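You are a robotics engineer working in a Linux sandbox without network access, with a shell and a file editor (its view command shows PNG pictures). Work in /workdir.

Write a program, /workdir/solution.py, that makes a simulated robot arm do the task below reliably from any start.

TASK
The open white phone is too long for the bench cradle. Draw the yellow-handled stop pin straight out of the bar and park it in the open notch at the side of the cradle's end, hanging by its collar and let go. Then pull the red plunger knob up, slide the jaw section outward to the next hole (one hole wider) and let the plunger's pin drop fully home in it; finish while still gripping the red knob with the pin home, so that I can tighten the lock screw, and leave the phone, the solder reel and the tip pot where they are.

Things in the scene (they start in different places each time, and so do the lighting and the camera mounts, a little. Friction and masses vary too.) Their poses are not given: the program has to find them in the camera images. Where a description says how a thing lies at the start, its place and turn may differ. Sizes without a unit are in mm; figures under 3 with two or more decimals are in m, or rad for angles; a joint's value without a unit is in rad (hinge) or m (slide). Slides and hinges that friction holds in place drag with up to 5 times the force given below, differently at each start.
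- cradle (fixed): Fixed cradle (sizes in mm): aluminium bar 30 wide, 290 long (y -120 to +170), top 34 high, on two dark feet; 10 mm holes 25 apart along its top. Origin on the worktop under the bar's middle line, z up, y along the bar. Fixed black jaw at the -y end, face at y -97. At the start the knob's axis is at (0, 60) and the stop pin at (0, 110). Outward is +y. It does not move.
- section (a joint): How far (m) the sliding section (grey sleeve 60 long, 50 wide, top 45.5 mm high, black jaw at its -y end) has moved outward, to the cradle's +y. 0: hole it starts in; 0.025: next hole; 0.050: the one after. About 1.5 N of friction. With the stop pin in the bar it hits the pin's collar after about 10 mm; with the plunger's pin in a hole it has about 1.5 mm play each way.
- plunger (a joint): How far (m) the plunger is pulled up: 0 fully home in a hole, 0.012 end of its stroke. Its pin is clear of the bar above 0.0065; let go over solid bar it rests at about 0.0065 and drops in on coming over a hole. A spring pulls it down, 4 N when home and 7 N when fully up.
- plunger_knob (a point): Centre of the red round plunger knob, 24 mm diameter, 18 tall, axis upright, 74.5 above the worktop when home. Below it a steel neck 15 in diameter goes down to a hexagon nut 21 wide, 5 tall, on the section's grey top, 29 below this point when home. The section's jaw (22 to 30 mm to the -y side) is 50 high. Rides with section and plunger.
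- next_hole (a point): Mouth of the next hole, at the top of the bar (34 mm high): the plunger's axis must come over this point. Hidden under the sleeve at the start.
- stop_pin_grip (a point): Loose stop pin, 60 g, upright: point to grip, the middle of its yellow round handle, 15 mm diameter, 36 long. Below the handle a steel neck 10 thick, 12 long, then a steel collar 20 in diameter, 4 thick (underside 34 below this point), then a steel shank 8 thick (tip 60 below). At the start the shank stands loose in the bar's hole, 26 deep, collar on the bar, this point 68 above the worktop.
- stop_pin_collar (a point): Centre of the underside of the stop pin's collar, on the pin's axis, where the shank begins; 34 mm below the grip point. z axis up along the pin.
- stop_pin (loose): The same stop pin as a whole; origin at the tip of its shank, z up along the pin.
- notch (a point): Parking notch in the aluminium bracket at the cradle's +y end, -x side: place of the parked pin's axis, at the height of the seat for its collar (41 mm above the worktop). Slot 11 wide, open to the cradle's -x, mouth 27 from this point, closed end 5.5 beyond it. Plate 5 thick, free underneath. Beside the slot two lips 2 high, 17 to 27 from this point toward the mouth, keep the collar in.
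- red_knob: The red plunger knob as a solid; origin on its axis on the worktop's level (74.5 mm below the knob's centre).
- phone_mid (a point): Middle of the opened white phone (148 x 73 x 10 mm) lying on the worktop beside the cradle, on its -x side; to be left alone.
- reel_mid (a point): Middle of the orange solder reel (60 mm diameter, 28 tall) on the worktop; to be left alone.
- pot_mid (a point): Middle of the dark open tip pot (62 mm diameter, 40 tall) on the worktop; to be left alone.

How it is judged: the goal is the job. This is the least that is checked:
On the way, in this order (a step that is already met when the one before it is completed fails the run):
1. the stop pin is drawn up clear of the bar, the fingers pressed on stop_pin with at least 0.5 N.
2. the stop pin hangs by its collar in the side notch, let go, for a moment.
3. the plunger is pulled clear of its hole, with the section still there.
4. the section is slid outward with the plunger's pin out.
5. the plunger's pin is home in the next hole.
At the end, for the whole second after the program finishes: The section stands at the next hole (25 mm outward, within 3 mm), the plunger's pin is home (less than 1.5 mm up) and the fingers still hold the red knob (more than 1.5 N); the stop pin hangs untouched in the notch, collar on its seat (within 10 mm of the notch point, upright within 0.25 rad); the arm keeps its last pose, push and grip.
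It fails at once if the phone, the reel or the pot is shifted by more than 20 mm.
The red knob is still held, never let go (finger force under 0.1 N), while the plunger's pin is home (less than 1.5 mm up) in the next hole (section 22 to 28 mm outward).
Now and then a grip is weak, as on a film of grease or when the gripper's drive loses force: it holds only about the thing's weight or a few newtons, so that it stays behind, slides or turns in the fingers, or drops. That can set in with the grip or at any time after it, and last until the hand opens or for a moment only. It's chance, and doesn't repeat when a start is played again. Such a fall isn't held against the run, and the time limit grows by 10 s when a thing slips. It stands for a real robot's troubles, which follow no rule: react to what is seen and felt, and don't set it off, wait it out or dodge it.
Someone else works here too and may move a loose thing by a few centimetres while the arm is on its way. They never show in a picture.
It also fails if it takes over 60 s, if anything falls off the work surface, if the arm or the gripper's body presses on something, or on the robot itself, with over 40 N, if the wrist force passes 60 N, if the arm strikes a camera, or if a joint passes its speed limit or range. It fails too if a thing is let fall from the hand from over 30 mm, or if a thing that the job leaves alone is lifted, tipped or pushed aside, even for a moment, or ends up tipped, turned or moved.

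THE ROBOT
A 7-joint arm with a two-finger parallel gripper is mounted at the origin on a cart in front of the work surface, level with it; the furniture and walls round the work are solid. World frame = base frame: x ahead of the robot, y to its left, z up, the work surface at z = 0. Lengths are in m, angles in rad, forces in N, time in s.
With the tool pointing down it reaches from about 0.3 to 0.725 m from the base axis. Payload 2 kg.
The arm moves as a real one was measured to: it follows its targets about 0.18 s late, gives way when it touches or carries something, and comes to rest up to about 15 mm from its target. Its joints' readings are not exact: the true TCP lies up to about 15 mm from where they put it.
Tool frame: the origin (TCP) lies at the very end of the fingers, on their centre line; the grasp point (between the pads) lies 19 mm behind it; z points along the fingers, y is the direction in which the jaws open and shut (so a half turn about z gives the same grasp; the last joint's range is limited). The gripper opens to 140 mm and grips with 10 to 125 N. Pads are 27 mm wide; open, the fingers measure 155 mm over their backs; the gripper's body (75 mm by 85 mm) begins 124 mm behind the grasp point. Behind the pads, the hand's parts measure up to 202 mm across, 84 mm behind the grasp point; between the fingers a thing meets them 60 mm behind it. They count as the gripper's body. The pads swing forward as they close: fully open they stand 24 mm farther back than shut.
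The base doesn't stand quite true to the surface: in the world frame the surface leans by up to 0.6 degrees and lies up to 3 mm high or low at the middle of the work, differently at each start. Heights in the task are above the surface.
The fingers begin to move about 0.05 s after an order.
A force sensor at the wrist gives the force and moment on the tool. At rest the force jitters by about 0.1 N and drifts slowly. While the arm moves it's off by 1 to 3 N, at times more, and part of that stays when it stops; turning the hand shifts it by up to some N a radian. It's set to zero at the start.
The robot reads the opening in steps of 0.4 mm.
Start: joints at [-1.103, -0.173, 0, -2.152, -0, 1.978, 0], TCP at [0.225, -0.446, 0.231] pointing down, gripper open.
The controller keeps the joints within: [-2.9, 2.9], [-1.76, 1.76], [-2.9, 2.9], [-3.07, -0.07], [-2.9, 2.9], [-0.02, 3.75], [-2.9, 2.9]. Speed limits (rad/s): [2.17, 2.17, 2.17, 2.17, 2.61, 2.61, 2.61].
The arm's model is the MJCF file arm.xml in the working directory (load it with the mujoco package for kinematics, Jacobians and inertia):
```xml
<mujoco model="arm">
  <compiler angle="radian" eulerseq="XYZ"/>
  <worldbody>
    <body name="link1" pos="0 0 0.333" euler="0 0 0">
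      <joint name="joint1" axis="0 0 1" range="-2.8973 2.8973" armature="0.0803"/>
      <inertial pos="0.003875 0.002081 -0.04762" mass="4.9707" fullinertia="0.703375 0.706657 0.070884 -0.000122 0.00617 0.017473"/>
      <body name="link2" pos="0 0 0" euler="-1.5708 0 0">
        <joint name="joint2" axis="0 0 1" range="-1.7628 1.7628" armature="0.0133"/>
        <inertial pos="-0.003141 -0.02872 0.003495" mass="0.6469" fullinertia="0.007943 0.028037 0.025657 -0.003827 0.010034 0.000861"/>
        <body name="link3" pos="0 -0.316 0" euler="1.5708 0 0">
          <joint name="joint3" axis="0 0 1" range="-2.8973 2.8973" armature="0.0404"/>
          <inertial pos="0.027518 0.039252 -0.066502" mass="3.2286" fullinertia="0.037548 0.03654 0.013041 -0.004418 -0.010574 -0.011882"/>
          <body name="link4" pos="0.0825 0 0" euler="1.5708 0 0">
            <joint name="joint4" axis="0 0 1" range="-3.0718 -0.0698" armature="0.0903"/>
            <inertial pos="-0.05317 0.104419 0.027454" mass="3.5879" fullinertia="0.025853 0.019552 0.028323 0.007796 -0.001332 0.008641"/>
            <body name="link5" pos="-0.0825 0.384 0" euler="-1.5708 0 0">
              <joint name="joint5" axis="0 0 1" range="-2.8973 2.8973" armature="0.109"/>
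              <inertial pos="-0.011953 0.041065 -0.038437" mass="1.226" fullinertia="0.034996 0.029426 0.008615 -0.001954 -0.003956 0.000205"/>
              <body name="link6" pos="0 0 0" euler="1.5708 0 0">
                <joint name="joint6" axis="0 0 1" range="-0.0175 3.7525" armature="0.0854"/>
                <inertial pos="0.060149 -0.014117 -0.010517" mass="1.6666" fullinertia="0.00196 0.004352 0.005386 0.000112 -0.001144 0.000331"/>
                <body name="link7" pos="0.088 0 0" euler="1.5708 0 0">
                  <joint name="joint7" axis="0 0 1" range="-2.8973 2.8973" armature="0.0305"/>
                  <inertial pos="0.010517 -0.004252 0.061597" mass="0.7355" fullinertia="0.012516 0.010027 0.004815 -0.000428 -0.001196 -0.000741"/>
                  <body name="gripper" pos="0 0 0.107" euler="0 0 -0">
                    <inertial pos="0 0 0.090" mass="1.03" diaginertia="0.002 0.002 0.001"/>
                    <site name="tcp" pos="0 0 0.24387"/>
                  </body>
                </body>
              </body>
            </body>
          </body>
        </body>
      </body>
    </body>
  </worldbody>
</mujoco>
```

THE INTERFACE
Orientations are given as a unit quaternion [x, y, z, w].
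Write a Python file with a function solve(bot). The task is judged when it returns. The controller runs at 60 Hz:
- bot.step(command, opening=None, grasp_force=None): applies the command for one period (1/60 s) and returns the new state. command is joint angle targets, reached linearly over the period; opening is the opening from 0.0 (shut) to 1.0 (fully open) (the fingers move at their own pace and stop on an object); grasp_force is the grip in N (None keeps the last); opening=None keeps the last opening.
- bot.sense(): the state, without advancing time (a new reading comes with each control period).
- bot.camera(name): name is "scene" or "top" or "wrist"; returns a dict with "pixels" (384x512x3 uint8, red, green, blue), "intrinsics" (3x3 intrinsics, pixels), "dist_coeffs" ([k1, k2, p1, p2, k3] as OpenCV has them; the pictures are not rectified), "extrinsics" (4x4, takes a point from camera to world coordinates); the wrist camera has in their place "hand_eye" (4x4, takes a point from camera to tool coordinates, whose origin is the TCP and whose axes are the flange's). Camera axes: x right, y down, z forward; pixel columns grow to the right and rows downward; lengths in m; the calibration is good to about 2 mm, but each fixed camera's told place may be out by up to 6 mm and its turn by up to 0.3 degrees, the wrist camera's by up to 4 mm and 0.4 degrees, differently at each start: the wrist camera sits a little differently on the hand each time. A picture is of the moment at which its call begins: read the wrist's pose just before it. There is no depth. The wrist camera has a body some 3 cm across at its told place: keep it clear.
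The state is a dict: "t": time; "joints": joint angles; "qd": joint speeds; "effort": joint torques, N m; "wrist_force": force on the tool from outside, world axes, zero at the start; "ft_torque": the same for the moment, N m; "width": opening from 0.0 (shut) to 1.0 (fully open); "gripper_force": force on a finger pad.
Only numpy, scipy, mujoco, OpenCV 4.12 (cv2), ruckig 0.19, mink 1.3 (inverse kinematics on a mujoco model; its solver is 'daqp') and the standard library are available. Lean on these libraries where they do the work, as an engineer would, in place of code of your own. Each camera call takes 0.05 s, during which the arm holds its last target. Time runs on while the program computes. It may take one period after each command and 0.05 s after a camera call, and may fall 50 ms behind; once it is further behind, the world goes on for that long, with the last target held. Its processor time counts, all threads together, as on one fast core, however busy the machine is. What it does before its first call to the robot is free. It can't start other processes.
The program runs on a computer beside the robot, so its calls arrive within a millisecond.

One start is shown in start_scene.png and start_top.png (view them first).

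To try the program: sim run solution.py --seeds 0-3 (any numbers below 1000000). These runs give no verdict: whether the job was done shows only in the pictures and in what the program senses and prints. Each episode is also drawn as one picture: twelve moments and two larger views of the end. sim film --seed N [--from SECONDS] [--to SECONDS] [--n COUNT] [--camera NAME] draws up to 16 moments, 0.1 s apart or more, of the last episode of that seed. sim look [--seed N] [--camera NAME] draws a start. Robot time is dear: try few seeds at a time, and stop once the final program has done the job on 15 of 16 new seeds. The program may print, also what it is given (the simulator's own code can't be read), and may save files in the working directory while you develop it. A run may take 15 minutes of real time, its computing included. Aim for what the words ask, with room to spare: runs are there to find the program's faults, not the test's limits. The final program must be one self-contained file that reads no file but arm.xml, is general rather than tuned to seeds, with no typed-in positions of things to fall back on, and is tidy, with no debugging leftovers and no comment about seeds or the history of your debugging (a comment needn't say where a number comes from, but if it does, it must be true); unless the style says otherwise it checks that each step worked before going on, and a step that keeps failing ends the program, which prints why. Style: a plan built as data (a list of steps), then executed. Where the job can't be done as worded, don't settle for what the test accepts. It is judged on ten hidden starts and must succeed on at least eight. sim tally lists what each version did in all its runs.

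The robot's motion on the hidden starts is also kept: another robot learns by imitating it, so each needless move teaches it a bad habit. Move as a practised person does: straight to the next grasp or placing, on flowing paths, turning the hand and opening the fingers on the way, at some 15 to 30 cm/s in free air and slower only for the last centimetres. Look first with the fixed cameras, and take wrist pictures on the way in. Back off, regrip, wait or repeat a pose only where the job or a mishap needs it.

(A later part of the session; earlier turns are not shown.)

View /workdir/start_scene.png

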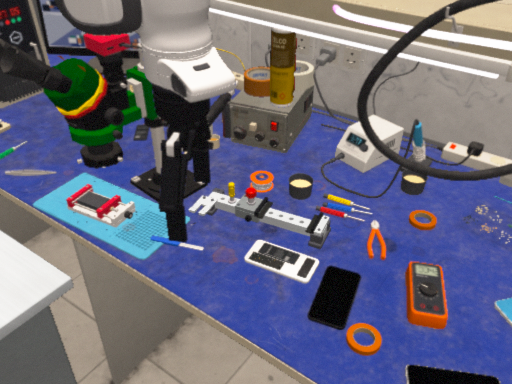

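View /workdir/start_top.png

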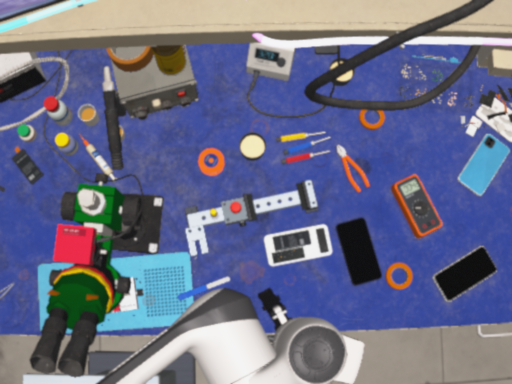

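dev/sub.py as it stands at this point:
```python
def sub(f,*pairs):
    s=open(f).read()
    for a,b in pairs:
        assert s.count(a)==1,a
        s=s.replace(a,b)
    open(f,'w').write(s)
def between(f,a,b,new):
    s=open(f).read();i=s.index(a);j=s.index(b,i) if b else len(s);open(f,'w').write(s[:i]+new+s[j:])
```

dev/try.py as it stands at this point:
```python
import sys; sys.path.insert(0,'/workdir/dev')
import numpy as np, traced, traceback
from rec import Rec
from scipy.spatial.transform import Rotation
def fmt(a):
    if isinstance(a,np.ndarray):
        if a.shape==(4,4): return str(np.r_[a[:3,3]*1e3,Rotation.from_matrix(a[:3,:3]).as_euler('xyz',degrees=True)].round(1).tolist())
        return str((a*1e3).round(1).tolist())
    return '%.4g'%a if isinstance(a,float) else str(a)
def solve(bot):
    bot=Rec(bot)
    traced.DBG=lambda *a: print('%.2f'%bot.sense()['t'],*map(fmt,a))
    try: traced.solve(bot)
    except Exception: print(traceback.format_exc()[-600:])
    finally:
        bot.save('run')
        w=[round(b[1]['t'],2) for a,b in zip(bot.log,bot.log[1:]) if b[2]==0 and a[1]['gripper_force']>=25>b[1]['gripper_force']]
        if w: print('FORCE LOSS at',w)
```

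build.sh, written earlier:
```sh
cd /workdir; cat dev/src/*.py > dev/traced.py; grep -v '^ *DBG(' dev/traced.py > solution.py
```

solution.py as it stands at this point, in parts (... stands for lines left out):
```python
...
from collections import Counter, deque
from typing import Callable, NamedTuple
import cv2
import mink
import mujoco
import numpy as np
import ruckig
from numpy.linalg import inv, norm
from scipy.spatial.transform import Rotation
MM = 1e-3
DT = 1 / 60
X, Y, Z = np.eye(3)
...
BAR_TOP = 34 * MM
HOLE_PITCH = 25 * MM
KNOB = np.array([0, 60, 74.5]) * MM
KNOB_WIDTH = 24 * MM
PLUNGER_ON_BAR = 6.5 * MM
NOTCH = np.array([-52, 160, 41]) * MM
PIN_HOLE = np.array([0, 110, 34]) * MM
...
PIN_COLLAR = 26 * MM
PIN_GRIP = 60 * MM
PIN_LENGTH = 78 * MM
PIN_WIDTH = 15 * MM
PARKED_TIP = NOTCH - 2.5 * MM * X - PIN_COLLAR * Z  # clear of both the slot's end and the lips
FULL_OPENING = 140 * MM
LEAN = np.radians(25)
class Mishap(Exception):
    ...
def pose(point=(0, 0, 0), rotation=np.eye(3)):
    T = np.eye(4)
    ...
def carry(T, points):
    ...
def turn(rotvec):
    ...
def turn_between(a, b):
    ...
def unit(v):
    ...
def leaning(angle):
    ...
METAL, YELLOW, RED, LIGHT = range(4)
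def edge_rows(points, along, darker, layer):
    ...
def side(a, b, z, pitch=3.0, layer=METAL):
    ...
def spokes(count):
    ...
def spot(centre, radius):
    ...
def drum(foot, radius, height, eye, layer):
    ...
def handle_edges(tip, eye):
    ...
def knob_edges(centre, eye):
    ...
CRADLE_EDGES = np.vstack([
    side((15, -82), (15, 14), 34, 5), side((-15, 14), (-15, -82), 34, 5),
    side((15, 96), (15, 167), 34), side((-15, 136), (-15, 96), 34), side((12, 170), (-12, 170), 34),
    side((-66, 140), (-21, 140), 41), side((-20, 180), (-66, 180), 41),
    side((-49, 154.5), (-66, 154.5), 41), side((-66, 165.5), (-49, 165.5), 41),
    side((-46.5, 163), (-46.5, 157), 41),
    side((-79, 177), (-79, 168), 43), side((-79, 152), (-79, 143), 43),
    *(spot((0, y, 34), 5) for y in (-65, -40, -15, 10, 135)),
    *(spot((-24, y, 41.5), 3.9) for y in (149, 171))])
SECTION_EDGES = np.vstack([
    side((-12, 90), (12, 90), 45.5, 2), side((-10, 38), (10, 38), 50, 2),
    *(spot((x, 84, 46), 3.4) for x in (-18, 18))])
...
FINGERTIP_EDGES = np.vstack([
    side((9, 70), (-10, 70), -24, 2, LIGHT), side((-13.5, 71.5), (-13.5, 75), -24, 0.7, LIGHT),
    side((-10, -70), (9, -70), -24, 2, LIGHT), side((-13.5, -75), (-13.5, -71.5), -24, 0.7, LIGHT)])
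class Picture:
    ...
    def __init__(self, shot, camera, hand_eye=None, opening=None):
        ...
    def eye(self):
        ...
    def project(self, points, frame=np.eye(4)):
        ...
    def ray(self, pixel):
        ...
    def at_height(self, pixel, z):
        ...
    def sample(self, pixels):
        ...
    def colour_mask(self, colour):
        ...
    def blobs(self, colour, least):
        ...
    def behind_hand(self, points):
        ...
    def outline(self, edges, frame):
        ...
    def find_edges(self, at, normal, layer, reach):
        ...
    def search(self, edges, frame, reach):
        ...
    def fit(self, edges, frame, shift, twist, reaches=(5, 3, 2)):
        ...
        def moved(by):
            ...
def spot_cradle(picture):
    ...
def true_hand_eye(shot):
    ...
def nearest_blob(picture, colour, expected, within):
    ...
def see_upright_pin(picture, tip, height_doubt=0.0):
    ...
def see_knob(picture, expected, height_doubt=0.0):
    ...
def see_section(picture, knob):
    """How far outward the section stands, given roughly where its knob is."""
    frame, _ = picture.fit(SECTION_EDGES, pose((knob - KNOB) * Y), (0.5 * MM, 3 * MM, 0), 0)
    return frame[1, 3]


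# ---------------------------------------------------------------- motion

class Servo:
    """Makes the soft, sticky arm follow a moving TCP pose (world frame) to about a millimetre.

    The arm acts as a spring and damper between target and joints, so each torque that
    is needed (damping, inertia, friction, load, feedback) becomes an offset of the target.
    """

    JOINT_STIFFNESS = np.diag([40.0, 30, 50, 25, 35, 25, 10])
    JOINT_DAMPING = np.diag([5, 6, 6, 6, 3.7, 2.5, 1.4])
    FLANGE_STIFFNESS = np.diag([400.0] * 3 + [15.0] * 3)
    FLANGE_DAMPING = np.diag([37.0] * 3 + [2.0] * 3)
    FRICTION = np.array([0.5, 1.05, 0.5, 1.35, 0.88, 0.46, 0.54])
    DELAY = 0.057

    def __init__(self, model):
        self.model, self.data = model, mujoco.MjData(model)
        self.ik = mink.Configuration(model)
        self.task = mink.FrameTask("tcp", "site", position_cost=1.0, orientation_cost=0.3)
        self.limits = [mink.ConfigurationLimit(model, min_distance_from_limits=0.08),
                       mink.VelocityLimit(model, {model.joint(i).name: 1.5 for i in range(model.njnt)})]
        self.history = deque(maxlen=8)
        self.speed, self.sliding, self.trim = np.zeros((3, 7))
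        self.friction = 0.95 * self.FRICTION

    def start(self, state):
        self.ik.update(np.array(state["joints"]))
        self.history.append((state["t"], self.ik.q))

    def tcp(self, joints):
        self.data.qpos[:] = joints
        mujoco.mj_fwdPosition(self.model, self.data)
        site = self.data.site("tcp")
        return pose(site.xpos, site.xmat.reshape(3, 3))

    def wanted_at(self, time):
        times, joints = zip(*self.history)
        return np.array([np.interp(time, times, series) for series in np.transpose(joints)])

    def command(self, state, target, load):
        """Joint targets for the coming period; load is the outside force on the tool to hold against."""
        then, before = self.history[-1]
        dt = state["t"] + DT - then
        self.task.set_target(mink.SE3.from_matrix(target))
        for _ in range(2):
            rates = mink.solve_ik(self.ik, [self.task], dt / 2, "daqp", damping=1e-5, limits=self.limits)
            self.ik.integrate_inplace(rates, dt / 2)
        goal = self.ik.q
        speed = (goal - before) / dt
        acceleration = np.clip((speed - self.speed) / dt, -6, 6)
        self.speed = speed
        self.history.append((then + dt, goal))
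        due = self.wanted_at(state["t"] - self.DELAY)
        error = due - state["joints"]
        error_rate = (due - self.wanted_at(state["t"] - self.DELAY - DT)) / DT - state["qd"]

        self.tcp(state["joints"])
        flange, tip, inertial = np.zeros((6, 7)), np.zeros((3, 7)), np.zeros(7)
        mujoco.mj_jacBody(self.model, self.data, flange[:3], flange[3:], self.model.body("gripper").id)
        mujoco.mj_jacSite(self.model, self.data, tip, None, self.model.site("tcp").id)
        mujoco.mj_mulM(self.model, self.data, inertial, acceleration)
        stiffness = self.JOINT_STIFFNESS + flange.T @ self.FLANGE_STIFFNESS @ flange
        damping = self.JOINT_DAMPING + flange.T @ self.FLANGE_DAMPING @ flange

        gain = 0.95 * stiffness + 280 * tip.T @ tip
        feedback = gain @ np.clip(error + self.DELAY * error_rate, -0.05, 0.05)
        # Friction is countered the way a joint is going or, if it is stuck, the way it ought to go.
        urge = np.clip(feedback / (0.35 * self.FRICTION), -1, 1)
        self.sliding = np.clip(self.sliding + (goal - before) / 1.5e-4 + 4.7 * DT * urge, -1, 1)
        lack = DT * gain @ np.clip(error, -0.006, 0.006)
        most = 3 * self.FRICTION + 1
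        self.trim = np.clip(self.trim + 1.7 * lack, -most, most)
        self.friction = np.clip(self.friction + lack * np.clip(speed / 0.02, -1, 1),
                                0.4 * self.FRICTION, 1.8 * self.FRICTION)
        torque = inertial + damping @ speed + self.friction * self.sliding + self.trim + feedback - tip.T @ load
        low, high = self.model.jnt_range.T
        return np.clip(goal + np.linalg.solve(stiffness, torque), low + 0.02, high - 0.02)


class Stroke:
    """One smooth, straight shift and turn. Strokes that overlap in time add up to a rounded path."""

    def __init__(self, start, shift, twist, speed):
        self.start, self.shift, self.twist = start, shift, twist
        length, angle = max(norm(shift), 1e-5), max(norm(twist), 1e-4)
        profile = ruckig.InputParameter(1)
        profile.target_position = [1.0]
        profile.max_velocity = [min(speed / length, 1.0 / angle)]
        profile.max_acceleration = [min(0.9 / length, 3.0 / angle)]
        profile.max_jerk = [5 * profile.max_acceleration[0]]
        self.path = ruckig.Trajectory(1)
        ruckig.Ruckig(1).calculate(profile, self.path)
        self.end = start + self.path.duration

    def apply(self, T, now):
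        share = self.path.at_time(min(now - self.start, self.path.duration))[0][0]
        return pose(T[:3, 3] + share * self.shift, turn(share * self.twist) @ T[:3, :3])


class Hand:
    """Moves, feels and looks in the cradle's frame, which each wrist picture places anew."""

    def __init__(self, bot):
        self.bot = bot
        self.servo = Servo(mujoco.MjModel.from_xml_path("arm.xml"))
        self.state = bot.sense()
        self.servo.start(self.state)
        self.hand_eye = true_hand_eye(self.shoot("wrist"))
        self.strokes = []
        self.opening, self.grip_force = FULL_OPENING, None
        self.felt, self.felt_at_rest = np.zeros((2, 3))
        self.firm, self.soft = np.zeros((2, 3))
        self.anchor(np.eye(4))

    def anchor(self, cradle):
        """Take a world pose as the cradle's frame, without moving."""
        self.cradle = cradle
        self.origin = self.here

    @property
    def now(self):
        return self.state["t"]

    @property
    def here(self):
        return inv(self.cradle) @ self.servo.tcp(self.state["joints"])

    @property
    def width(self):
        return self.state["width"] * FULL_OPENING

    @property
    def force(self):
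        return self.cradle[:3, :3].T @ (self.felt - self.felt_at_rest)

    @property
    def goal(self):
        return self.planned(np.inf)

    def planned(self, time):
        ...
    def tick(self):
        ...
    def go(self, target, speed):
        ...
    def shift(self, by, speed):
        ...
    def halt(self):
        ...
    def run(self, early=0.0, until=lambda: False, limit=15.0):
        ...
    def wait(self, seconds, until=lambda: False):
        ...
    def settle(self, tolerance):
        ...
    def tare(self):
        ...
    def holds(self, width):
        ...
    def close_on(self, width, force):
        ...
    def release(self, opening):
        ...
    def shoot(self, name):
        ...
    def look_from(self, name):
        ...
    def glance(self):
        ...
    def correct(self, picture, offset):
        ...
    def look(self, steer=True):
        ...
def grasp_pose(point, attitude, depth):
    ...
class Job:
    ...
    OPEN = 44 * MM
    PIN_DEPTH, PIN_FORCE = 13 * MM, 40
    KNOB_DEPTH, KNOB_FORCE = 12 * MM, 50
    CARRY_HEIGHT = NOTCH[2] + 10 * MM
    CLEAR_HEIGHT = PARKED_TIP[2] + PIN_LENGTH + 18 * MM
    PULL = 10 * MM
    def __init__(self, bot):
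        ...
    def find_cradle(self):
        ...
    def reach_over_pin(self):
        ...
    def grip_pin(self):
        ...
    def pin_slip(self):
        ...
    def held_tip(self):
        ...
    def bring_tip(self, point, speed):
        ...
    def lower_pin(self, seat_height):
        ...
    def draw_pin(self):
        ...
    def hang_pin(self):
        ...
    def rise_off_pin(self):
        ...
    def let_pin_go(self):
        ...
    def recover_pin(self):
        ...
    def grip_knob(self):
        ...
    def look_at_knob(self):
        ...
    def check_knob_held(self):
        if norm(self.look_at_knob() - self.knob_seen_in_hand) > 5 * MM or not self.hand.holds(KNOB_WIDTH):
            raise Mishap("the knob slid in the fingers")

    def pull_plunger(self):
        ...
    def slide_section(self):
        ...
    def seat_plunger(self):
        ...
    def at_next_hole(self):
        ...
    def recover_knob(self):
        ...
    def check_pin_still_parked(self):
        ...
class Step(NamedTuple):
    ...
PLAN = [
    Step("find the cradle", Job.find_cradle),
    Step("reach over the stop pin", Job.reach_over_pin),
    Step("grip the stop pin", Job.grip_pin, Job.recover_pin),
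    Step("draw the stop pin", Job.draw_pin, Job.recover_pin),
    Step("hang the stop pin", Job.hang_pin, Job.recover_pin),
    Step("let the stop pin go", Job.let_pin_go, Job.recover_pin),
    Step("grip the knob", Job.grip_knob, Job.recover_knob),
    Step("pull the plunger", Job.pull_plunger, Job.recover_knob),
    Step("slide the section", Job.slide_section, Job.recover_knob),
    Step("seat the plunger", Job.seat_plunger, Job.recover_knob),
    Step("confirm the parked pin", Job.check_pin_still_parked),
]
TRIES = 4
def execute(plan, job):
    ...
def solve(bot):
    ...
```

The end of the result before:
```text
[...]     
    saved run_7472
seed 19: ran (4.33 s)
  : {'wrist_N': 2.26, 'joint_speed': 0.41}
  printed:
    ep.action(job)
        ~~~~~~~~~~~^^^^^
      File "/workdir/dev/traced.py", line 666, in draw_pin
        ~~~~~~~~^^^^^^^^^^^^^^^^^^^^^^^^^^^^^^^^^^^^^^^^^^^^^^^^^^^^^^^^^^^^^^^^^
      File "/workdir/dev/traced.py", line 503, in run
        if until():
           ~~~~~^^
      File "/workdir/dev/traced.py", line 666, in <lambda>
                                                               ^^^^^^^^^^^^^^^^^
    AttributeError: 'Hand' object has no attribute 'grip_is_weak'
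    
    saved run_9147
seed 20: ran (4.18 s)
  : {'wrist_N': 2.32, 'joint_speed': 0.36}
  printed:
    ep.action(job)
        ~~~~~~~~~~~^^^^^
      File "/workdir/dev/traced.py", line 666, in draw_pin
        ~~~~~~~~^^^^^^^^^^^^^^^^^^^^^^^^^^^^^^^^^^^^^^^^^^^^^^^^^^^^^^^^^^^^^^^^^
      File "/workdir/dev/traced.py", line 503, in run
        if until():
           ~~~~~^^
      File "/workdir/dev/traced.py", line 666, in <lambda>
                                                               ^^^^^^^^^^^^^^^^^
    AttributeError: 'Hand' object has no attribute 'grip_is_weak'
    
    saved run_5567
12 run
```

```bash
cd /workdir; python3 - <<'E'
import sys;sys.path.insert(0,'dev')
from sub import *
sub('dev/src/3_motion.py',('''    @property
    def goal(self):''','''    @property
    def grip_is_weak(self):
        return self.state["gripper_force"] < 0.3 * self.grip_force

    @property
    def goal(self):'''))
sub('dev/src/4_job.py',('''> 5 * MM or not self.hand.holds(KNOB_WIDTH):
            raise Mishap("the knob slid in the fingers")''','''> 5 * MM or self.hand.grip_is_weak:
            raise Mishap("the grip on the knob gave way")'''))
E
cat > dev/lint.py <<'E'
import re,ast,builtins
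s=open('/workdir/solution.py').read();t=ast.parse(s)
attrs={n.attr for n in ast.walk(t) if isinstance(n,ast.Attribute) and isinstance(n.ctx,ast.Store)}
names={n.name for n in ast.walk(t) if isinstance(n,(ast.FunctionDef,ast.ClassDef,ast.ExceptHandler))}|{n.id for n in ast.walk(t) if isinstance(n,ast.Name) and isinstance(n.ctx,ast.Store)}|{n.arg for n in ast.walk(t) if isinstance(n,ast.arg)}|{n.asname or n.name for n in ast.walk(t) if isinstance(n,ast.alias)}
print('undefined',{a for a in re.findall(r'\b(?:self|hand|Job|job|picture)\.(\w+)',s) if a not in attrs|names}|{n.id for n in ast.walk(t) if isinstance(n,ast.Name) and n.id not in names and not hasattr(builtins,n.id)})
print('unused',[n for n in attrs|names if n and len(re.findall(r'\b'+n+r'\b',s))<2],'long',[i+1 for i,l in enumerate(s.split('\n')) if len(l)>120])
E
echo "python3 dev/lint.py" >> dev/build.sh
cat > dev/r.sh <<'E'
cd /workdir; sim run ${2:-dev/try.py} --seeds $1 > dev/o.txt; cat dev/o.txt >> dev/all.txt; grep -v -E 'drawn| reach | level | held \[' dev/o.txt | sed 's/peaks.*limit)//'
E
sh dev/build.sh; sh dev/r.sh 9
```

```text
undefined set()
unused ['target_position', 'max_velocity', 'max_jerk'] long []
seed 9: ran (11.68 s)
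  : {'wrist_N': 7.98, 'joint_speed': 0.58}
  printed:
    3.68 slip [-0.5, 0.3, 1.0] [0.1, -0.4, -0.4] 40.29
    4.40 slip [-0.6, 0.2, -0.5] [-0.9, 0.7, -0.9] 40.29
    5.53 slip [-0.6, 0.1, 1.2] [-0.3, -0.6, 4.3] 40.64
    5.53 hung [-54.1, 159.0, 14.4] 0.04107 [-0.3, -0.6, 4.3]
    6.12   upright [-53.9, 159.6, 15.0] 45
    7.92 section 0.163 plunger 0 [1.0, 61.4, 74.5] [0.9, -0.1, -0.8] 51.05
    8.47 section 0.1724 plunger 7.207 [1.2, 61.4, 85.0] [0.6, 0.7, -6.1] 50.56
    9.35 section 24.62 plunger 7.203 [1.1, 86.5, 84.2] [1.9, -2.3, -6.7] 50.61
    10.33 section 24.85 plunger -1.021 [1.1, 86.3, 74.6] [2.2, -0.6, 0.6] 50.88
    10.38   upright [-53.1, 159.2, 15.0] 23
    Done: stop pin parked, section 24.8 mm outward, plunger home, knob held.
    saved run_6300
1 run
```

```bash
cd /workdir; sh dev/r.sh 10-19
```

```text
seed 10: ran (11.27 s)
  : {'wrist_N': 8.0, 'joint_speed': 0.46}
  printed:
    3.37 slip [0.1, -0.0, 0.5] [-0.4, -0.1, -0.3] 39.83
    4.08 slip [-0.1, 0.1, -3.7] [-1.3, 0.9, -0.5] 39.83
    5.20 slip [-0.1, -0.0, -1.6] [-0.6, -1.9, 4.8] 40.12
    5.20 hung [-54.0, 159.3, 14.2] 0.03888 [-0.6, -1.9, 4.8]
    5.78   upright [-52.8, 159.5, 15.0] 44
    7.55 section 0.9537 plunger 0 [0.6, 61.2, 74.4] [-0.0, -0.1, 2.4] 51.17
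    8.10 section 0.8472 plunger 14.54 [0.7, 61.2, 85.7] [1.1, -0.6, -5.3] 50.32
    8.95 section 23.96 plunger 8.48 [0.9, 86.1, 84.1] [1.3, -2.2, -6.4] 50.41
    9.92 section 25.44 plunger 2.544 [0.7, 86.1, 74.7] [2.0, -0.1, 0.4] 50.71
    9.97   upright [-52.3, 159.0, 15.0] 26
    Done: stop pin parked, section 25.4 mm outward, plunger home, knob held.
    saved run_8914
seed 11: ran (11.43 s)
  : {'wrist_N': 7.55, 'joint_speed': 0.42}
  printed:
    3.58 slip [0.2, 0.1, -1.1] [0.5, -1.6, 0.8] 39.13
    4.28 slip [0.1, 0.2, -3.6] [-1.3, -0.4, -0.2] 39.14
    5.42 slip [-0.0, -0.0, -1.9] [-0.5, -0.8, 3.8] 39.39
    5.42 hung [-53.9, 159.9, 13.7] 0.03818 [-0.5, -0.8, 3.8]
    6.00   upright [-53.2, 160.4, 15.0] 48
    7.75 section 0.572 plunger 0 [-0.3, 61.0, 74.3] [-0.5, -0.3, 1.7] 50.98
    8.30 section 0.5954 plunger 10.65 [-0.2, 61.1, 85.3] [0.8, -0.5, -5.5] 50.39
    9.15 section 24.34 plunger 8.545 [0.1, 86.2, 83.7] [0.8, -1.7, -6.2] 50.43
    10.08 section 25.66 plunger -1.17 [-0.4, 86.2, 74.3] [2.0, 0.2, 0.3] 50.79
    10.13   upright [-51.2, 160.0, 15.0] 27
    Done: stop pin parked, section 25.7 mm outward, plunger home, knob held.
    saved run_4042
seed 12: ran (13.38 s)
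  : {'wrist_N': 8.8, 'joint_speed': 0.47}
  printed:
    3.35 slip [0.1, -0.0, 0.8] [0.0, -0.4, 0.1] 39.71
    4.07 slip [-0.0, 0.0, -1.8] [-1.0, 1.3, 0.3] 39.73
    5.18 slip [-0.0, -0.0, -0.5] [-0.7, -0.9, 4.9] 40.07
    5.18 hung [-53.4, 159.1, 14.6] 0.04001 [-0.7, -0.9, 4.9]
    5.77   upright [-52.6, 158.9, 15.0] 46
    7.53 section 0.3499 plunger 0 [0.4, 60.8, 74.4] [0.3, -0.4, 2.3] 51.11
    8.08 section 0.6257 plunger 4.689 [0.5, 60.8, 85.9] [1.2, -0.1, -5.7] 50.22
    Could not pull the plunger: the grip on the knob gave way.
    8.23 section 0.7089 plunger 8.364 [0.5, 60.7, 85.9] [2.2, -0.5, -6.7] 50.16
    8.48 section 0.1613 plunger -0.09286 [-0.2, 61.1, 87.7] [0.4, 0.0, 0.1] 0
    9.28 section 0.3551 plunger -5.086 [0.4, 61.0, 73.6] [0.2, -0.1, -0.3] 50.6
    9.82 section 0.4934 plunger 6.587 [0.4, 60.9, 84.4] [1.7, -0.0, -5.6] 50.19
    10.68 section 23.81 plunger 7.487 [0.7, 86.6, 83.2] [1.8, -3.6, -6.2] 50.33
    11.12 section 25.99 plunger 5.057 [0.8, 87.4, 83.6] [1.1, -3.5, -6.0] 50.35
    12.03 section 26.42 plunger -2.654 [0.6, 87.3, 74.0] [0.8, -0.5, 0.3] 50.56
    12.08   upright [-51.9, 158.4, 15.0] 26
    Done: stop pin parked, section 26.4 mm outward, plunger home, knob held.
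    saved run_7652
seed 13: ran (11.93 s)
  : {'wrist_N': 7.67, 'joint_speed': 0.41}
  printed:
    4.03 slip [0.1, -0.1, 1.1] [-0.3, -0.2, -0.4] 40.09
    4.75 slip [0.0, -0.1, -0.1] [-1.2, 0.5, -0.8] 40.09
    5.88 slip [-0.1, -0.2, 0.9] [-0.7, -0.3, 5.7] 40.47
    5.88 hung [-53.8, 158.9, 13.9] 0.04103 [-0.7, -0.3, 5.7]
    6.47   upright [-52.8, 159.1, 15.0] 44
    8.23 section 0.8122 plunger 0 [-0.2, 61.6, 74.2] [-0.5, -0.1, 0.7] 50.68
    8.78 section 0.8753 plunger 9.977 [-0.0, 61.6, 84.9] [1.0, -0.0, -5.4] 50.21
    9.65 section 24.08 plunger 9.393 [0.1, 86.9, 83.6] [0.8, -2.1, -6.1] 50.28
    10.58 section 25.78 plunger -0.6354 [-0.3, 86.8, 74.1] [1.9, 0.5, 0.1] 50.65
    10.63   upright [-51.6, 158.6, 15.0] 24
    Done: stop pin parked, section 25.8 mm outward, plunger home, knob held.
    saved run_4861
seed 14: ran (11.25 s)
  : {'wrist_N': 8.86, 'joint_speed': 0.43}
  printed:
    3.35 slip [0.1, 0.1, 0.6] [0.4, -0.1, -0.4] 39.79
    4.07 slip [0.1, 0.1, -0.7] [-0.7, 1.0, -0.1] 39.79
    5.18 slip [0.0, 0.1, -0.6] [-0.6, -1.3, 5.4] 40.13
    5.18 hung [-53.5, 159.2, 14.1] 0.0398 [-0.6, -1.3, 5.4]
    5.77   upright [-55.9, 159.5, 15.0] 48
    7.53 section 0.9198 plunger 0 [0.4, 61.3, 74.1] [-0.4, 0.1, 1.6] 50.85
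    8.08 section 0.9521 plunger 11.34 [0.4, 61.4, 85.3] [1.1, 0.3, -5.5] 50.12
    8.95 section 24.09 plunger 10.38 [0.5, 86.7, 83.5] [1.7, -4.0, -6.2] 50.27
    9.90 section 25.74 plunger -0.4993 [0.4, 86.8, 74.3] [1.6, -0.3, 1.0] 50.69
    9.95   upright [-51.3, 158.8, 15.0] 20
    Done: stop pin parked, section 25.7 mm outward, plunger home, knob held.
    saved run_2354
seed 15: ran (12.92 s)
  : {'wrist_N': 10.53, 'joint_speed': 0.43}
  printed:
    3.35 slip [0.1, -0.1, 0.9] [0.1, -1.8, -0.2] 39.6
    4.07 slip [-0.0, -0.0, -1.1] [-1.2, 0.0, 0.6] 39.61
    5.23 slip [-0.1, 0.1, -3.1] [-0.4, -1.2, 4.4] 39.73
    5.23 hung [-54.2, 159.6, 11.6] 0.03531 [-0.4, -1.2, 4.4]
    5.82   upright [-53.9, 159.9, 15.0] 48
    7.57 section 1.012 plunger 0 [-0.0, 61.4, 74.3] [-0.5, -1.0, 2.1] 51.07
    8.12 section 0.5908 plunger 9.724 [-0.1, 61.4, 85.7] [0.3, -0.7, -5.4] 50.24
    8.98 section 23.55 plunger 8.905 [0.1, 87.5, 84.0] [2.0, -6.5, -6.3] 50.47
    9.40 section 26.68 plunger 9.105 [0.1, 88.5, 84.7] [1.6, -5.7, -6.4] 50.51
    10.23 section 27.67 plunger 7.823 [0.4, 87.5, 84.8] [-2.6, 5.1, -6.3] 50.02
    10.62 section 25.33 plunger 7.167 [0.3, 84.7, 84.4] [-1.3, 6.4, -6.4] 49.97
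    11.57 section 24.6 plunger -0.3753 [0.1, 85.1, 74.5] [0.3, 1.0, 0.2] 50.63
    11.62   upright [-53.3, 159.4, 15.0] 27
    Done: stop pin parked, section 24.6 mm outward, plunger home, knob held.
    saved run_1018
seed 16: ran (11.15 s)
  : {'wrist_N': 8.86, 'joint_speed': 0.45}
  printed:
    3.28 slip [0.0, -0.1, 1.3] [-0.4, -0.8, 0.3] 39.72
    4.00 slip [0.0, -0.0, -0.3] [-1.1, 0.1, 0.1] 39.72
    5.10 slip [0.0, -0.1, 0.2] [-0.3, -1.0, 3.3] 39.97
    5.10 hung [-53.6, 158.8, 14.8] 0.04119 [-0.3, -1.0, 3.3]
    5.68   upright [-52.8, 159.0, 15.0] 46
    7.45 section 0.2437 plunger 0 [0.6, 61.2, 74.3] [-0.3, -0.3, 2.3] 50.85
    8.00 section 0.09094 plunger 11.07 [0.7, 61.2, 85.6] [1.1, -0.1, -5.5] 50.04
    8.88 section 24.73 plunger 9.076 [0.7, 87.0, 83.7] [1.6, -3.8, -6.2] 50.21
    9.80 section 25.67 plunger 0.227 [0.4, 86.9, 74.6] [1.9, -0.4, 0.5] 50.52
    9.85   upright [-51.9, 159.0, 15.0] 23
    Done: stop pin parked, section 25.7 mm outward, plunger home, knob held.
    saved run_1268
seed 17: ran (11.07 s)
  : {'wrist_N': 8.58, 'joint_speed': 0.44}
  printed:
    3.23 slip [0.0, 0.1, 0.5] [-0.1, 0.2, -0.1] 39.75
    3.95 slip [-0.1, 0.2, -0.9] [-0.9, 0.8, 0.0] 39.76
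    5.05 slip [-0.1, -0.1, 0.0] [-0.8, -1.2, 5.7] 40.13
    5.05 hung [-54.2, 158.8, 14.8] 0.04102 [-0.8, -1.2, 5.7]
    5.63   upright [-53.9, 159.0, 15.0] 47
    7.40 section 0.1204 plunger 0 [0.1, 61.0, 74.2] [-0.7, 0.1, 2.4] 50.89
    7.95 section 0.362 plunger 12.17 [0.1, 61.1, 85.5] [1.0, -0.2, -5.6] 50.13
    8.82 section 24.49 plunger 9.02 [0.2, 86.2, 83.6] [1.1, -2.8, -6.2] 50.24
    9.72 section 25.17 plunger 0.2262 [0.0, 86.2, 74.6] [1.8, -0.3, 0.0] 50.52
    9.77   upright [-52.3, 158.9, 15.0] 23
    Done: stop pin parked, section 25.2 mm outward, plunger home, knob held.
    saved run_4333
seed 18: ran (11.82 s)
  : {'wrist_N': 8.73, 'joint_speed': 0.45}
  printed:
    3.47 slip [0.0, -0.0, -0.1] [0.1, -0.3, -0.1] 39.72
    4.18 slip [0.0, 0.0, -3.2] [-1.0, 1.2, -0.5] 39.72
    5.32 slip [-0.0, 0.0, -2.3] [-0.5, -1.7, 4.9] 39.86
    5.32 hung [-53.8, 159.6, 13.6] 0.03743 [-0.5, -1.7, 4.9]
    5.90   upright [-53.1, 159.8, 15.0] 48
    7.67 section 0.7532 plunger 0 [0.4, 61.3, 74.2] [-0.2, 0.2, 1.7] 50.97
    8.22 section 0.8034 plunger 13.47 [0.4, 61.4, 85.4] [1.1, 0.1, -5.2] 50.24
    9.08 section 23.58 plunger 9.057 [0.6, 86.7, 83.9] [1.7, -3.7, -6.1] 50.37
    9.53 section 25.86 plunger 7.706 [0.7, 87.9, 84.1] [1.1, -3.8, -6.1] 50.38
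    10.47 section 26.97 plunger -1.676 [0.3, 88.0, 74.4] [2.2, -0.5, -0.3] 50.62
    10.52   upright [-51.5, 159.7, 15.0] 22
    Done: stop pin parked, section 27.0 mm outward, plunger home, knob held.
    saved run_7472
seed 19: ran (14.67 s)
  : {'wrist_N': 8.2, 'joint_speed': 0.5}
  printed:
    3.52 slip [0.1, -0.0, 1.5] [-0.1, -0.5, 1.0] 39.84
    4.23 slip [-0.0, -0.1, -0.0] [-1.1, 0.7, 0.4] 39.84
    5.40 slip [-0.0, 0.0, -1.0] [-0.4, -0.8, 3.7] 39.96
    5.40 hung [-54.2, 159.9, 13.0] 0.03756 [-0.4, -0.8, 3.7]
    6.00   upright [-53.3, 160.7, 15.0] 48
    7.77 section 1.078 plunger 0 [0.1, 61.8, 74.5] [-0.9, -0.2, 2.7] 51.14
    8.32 section 1.24 plunger 5.157 [0.1, 62.1, 86.0] [0.8, -0.3, -5.5] 50.3
    Could not pull the plunger: the grip on the knob gave way.
    8.47 section 1.33 plunger 5.536 [0.2, 62.1, 86.0] [1.6, -0.7, -6.8] 50.22
    8.72 section 1.133 plunger -1.167 [-0.2, 62.6, 88.1] [0.1, 0.2, 0.0] 0
    9.73 section 1.16 plunger -6.818 [0.1, 62.1, 74.5] [0.5, -0.0, -1.4] 51.57
    10.28 section 1.155 plunger 6.779 [0.3, 62.3, 85.3] [0.8, -0.2, -6.3] 51.01
    11.13 section 23.33 plunger 2.971 [0.3, 87.1, 84.3] [1.6, -2.9, -6.8] 51.11
    11.57 section 26.15 plunger 2.708 [0.4, 88.7, 84.8] [0.8, -2.8, -6.8] 51.17
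    12.02 section 26.66 plunger 3.521 [0.5, 87.4, 84.1] [-1.2, 2.5, -6.8] 50.89
    12.33 section 24.94 plunger 4.726 [0.6, 86.1, 84.0] [-1.0, 2.4, -7.0] 50.92
    13.32 section 24.27 plunger -2.807 [0.2, 85.7, 74.4] [0.5, 0.3, -0.6] 51.39
    13.37   upright [-52.6, 160.1, 15.0] 23
    Done: stop pin parked, section 24.3 mm outward, plunger home, knob held.
    saved run_9147
10 run
```

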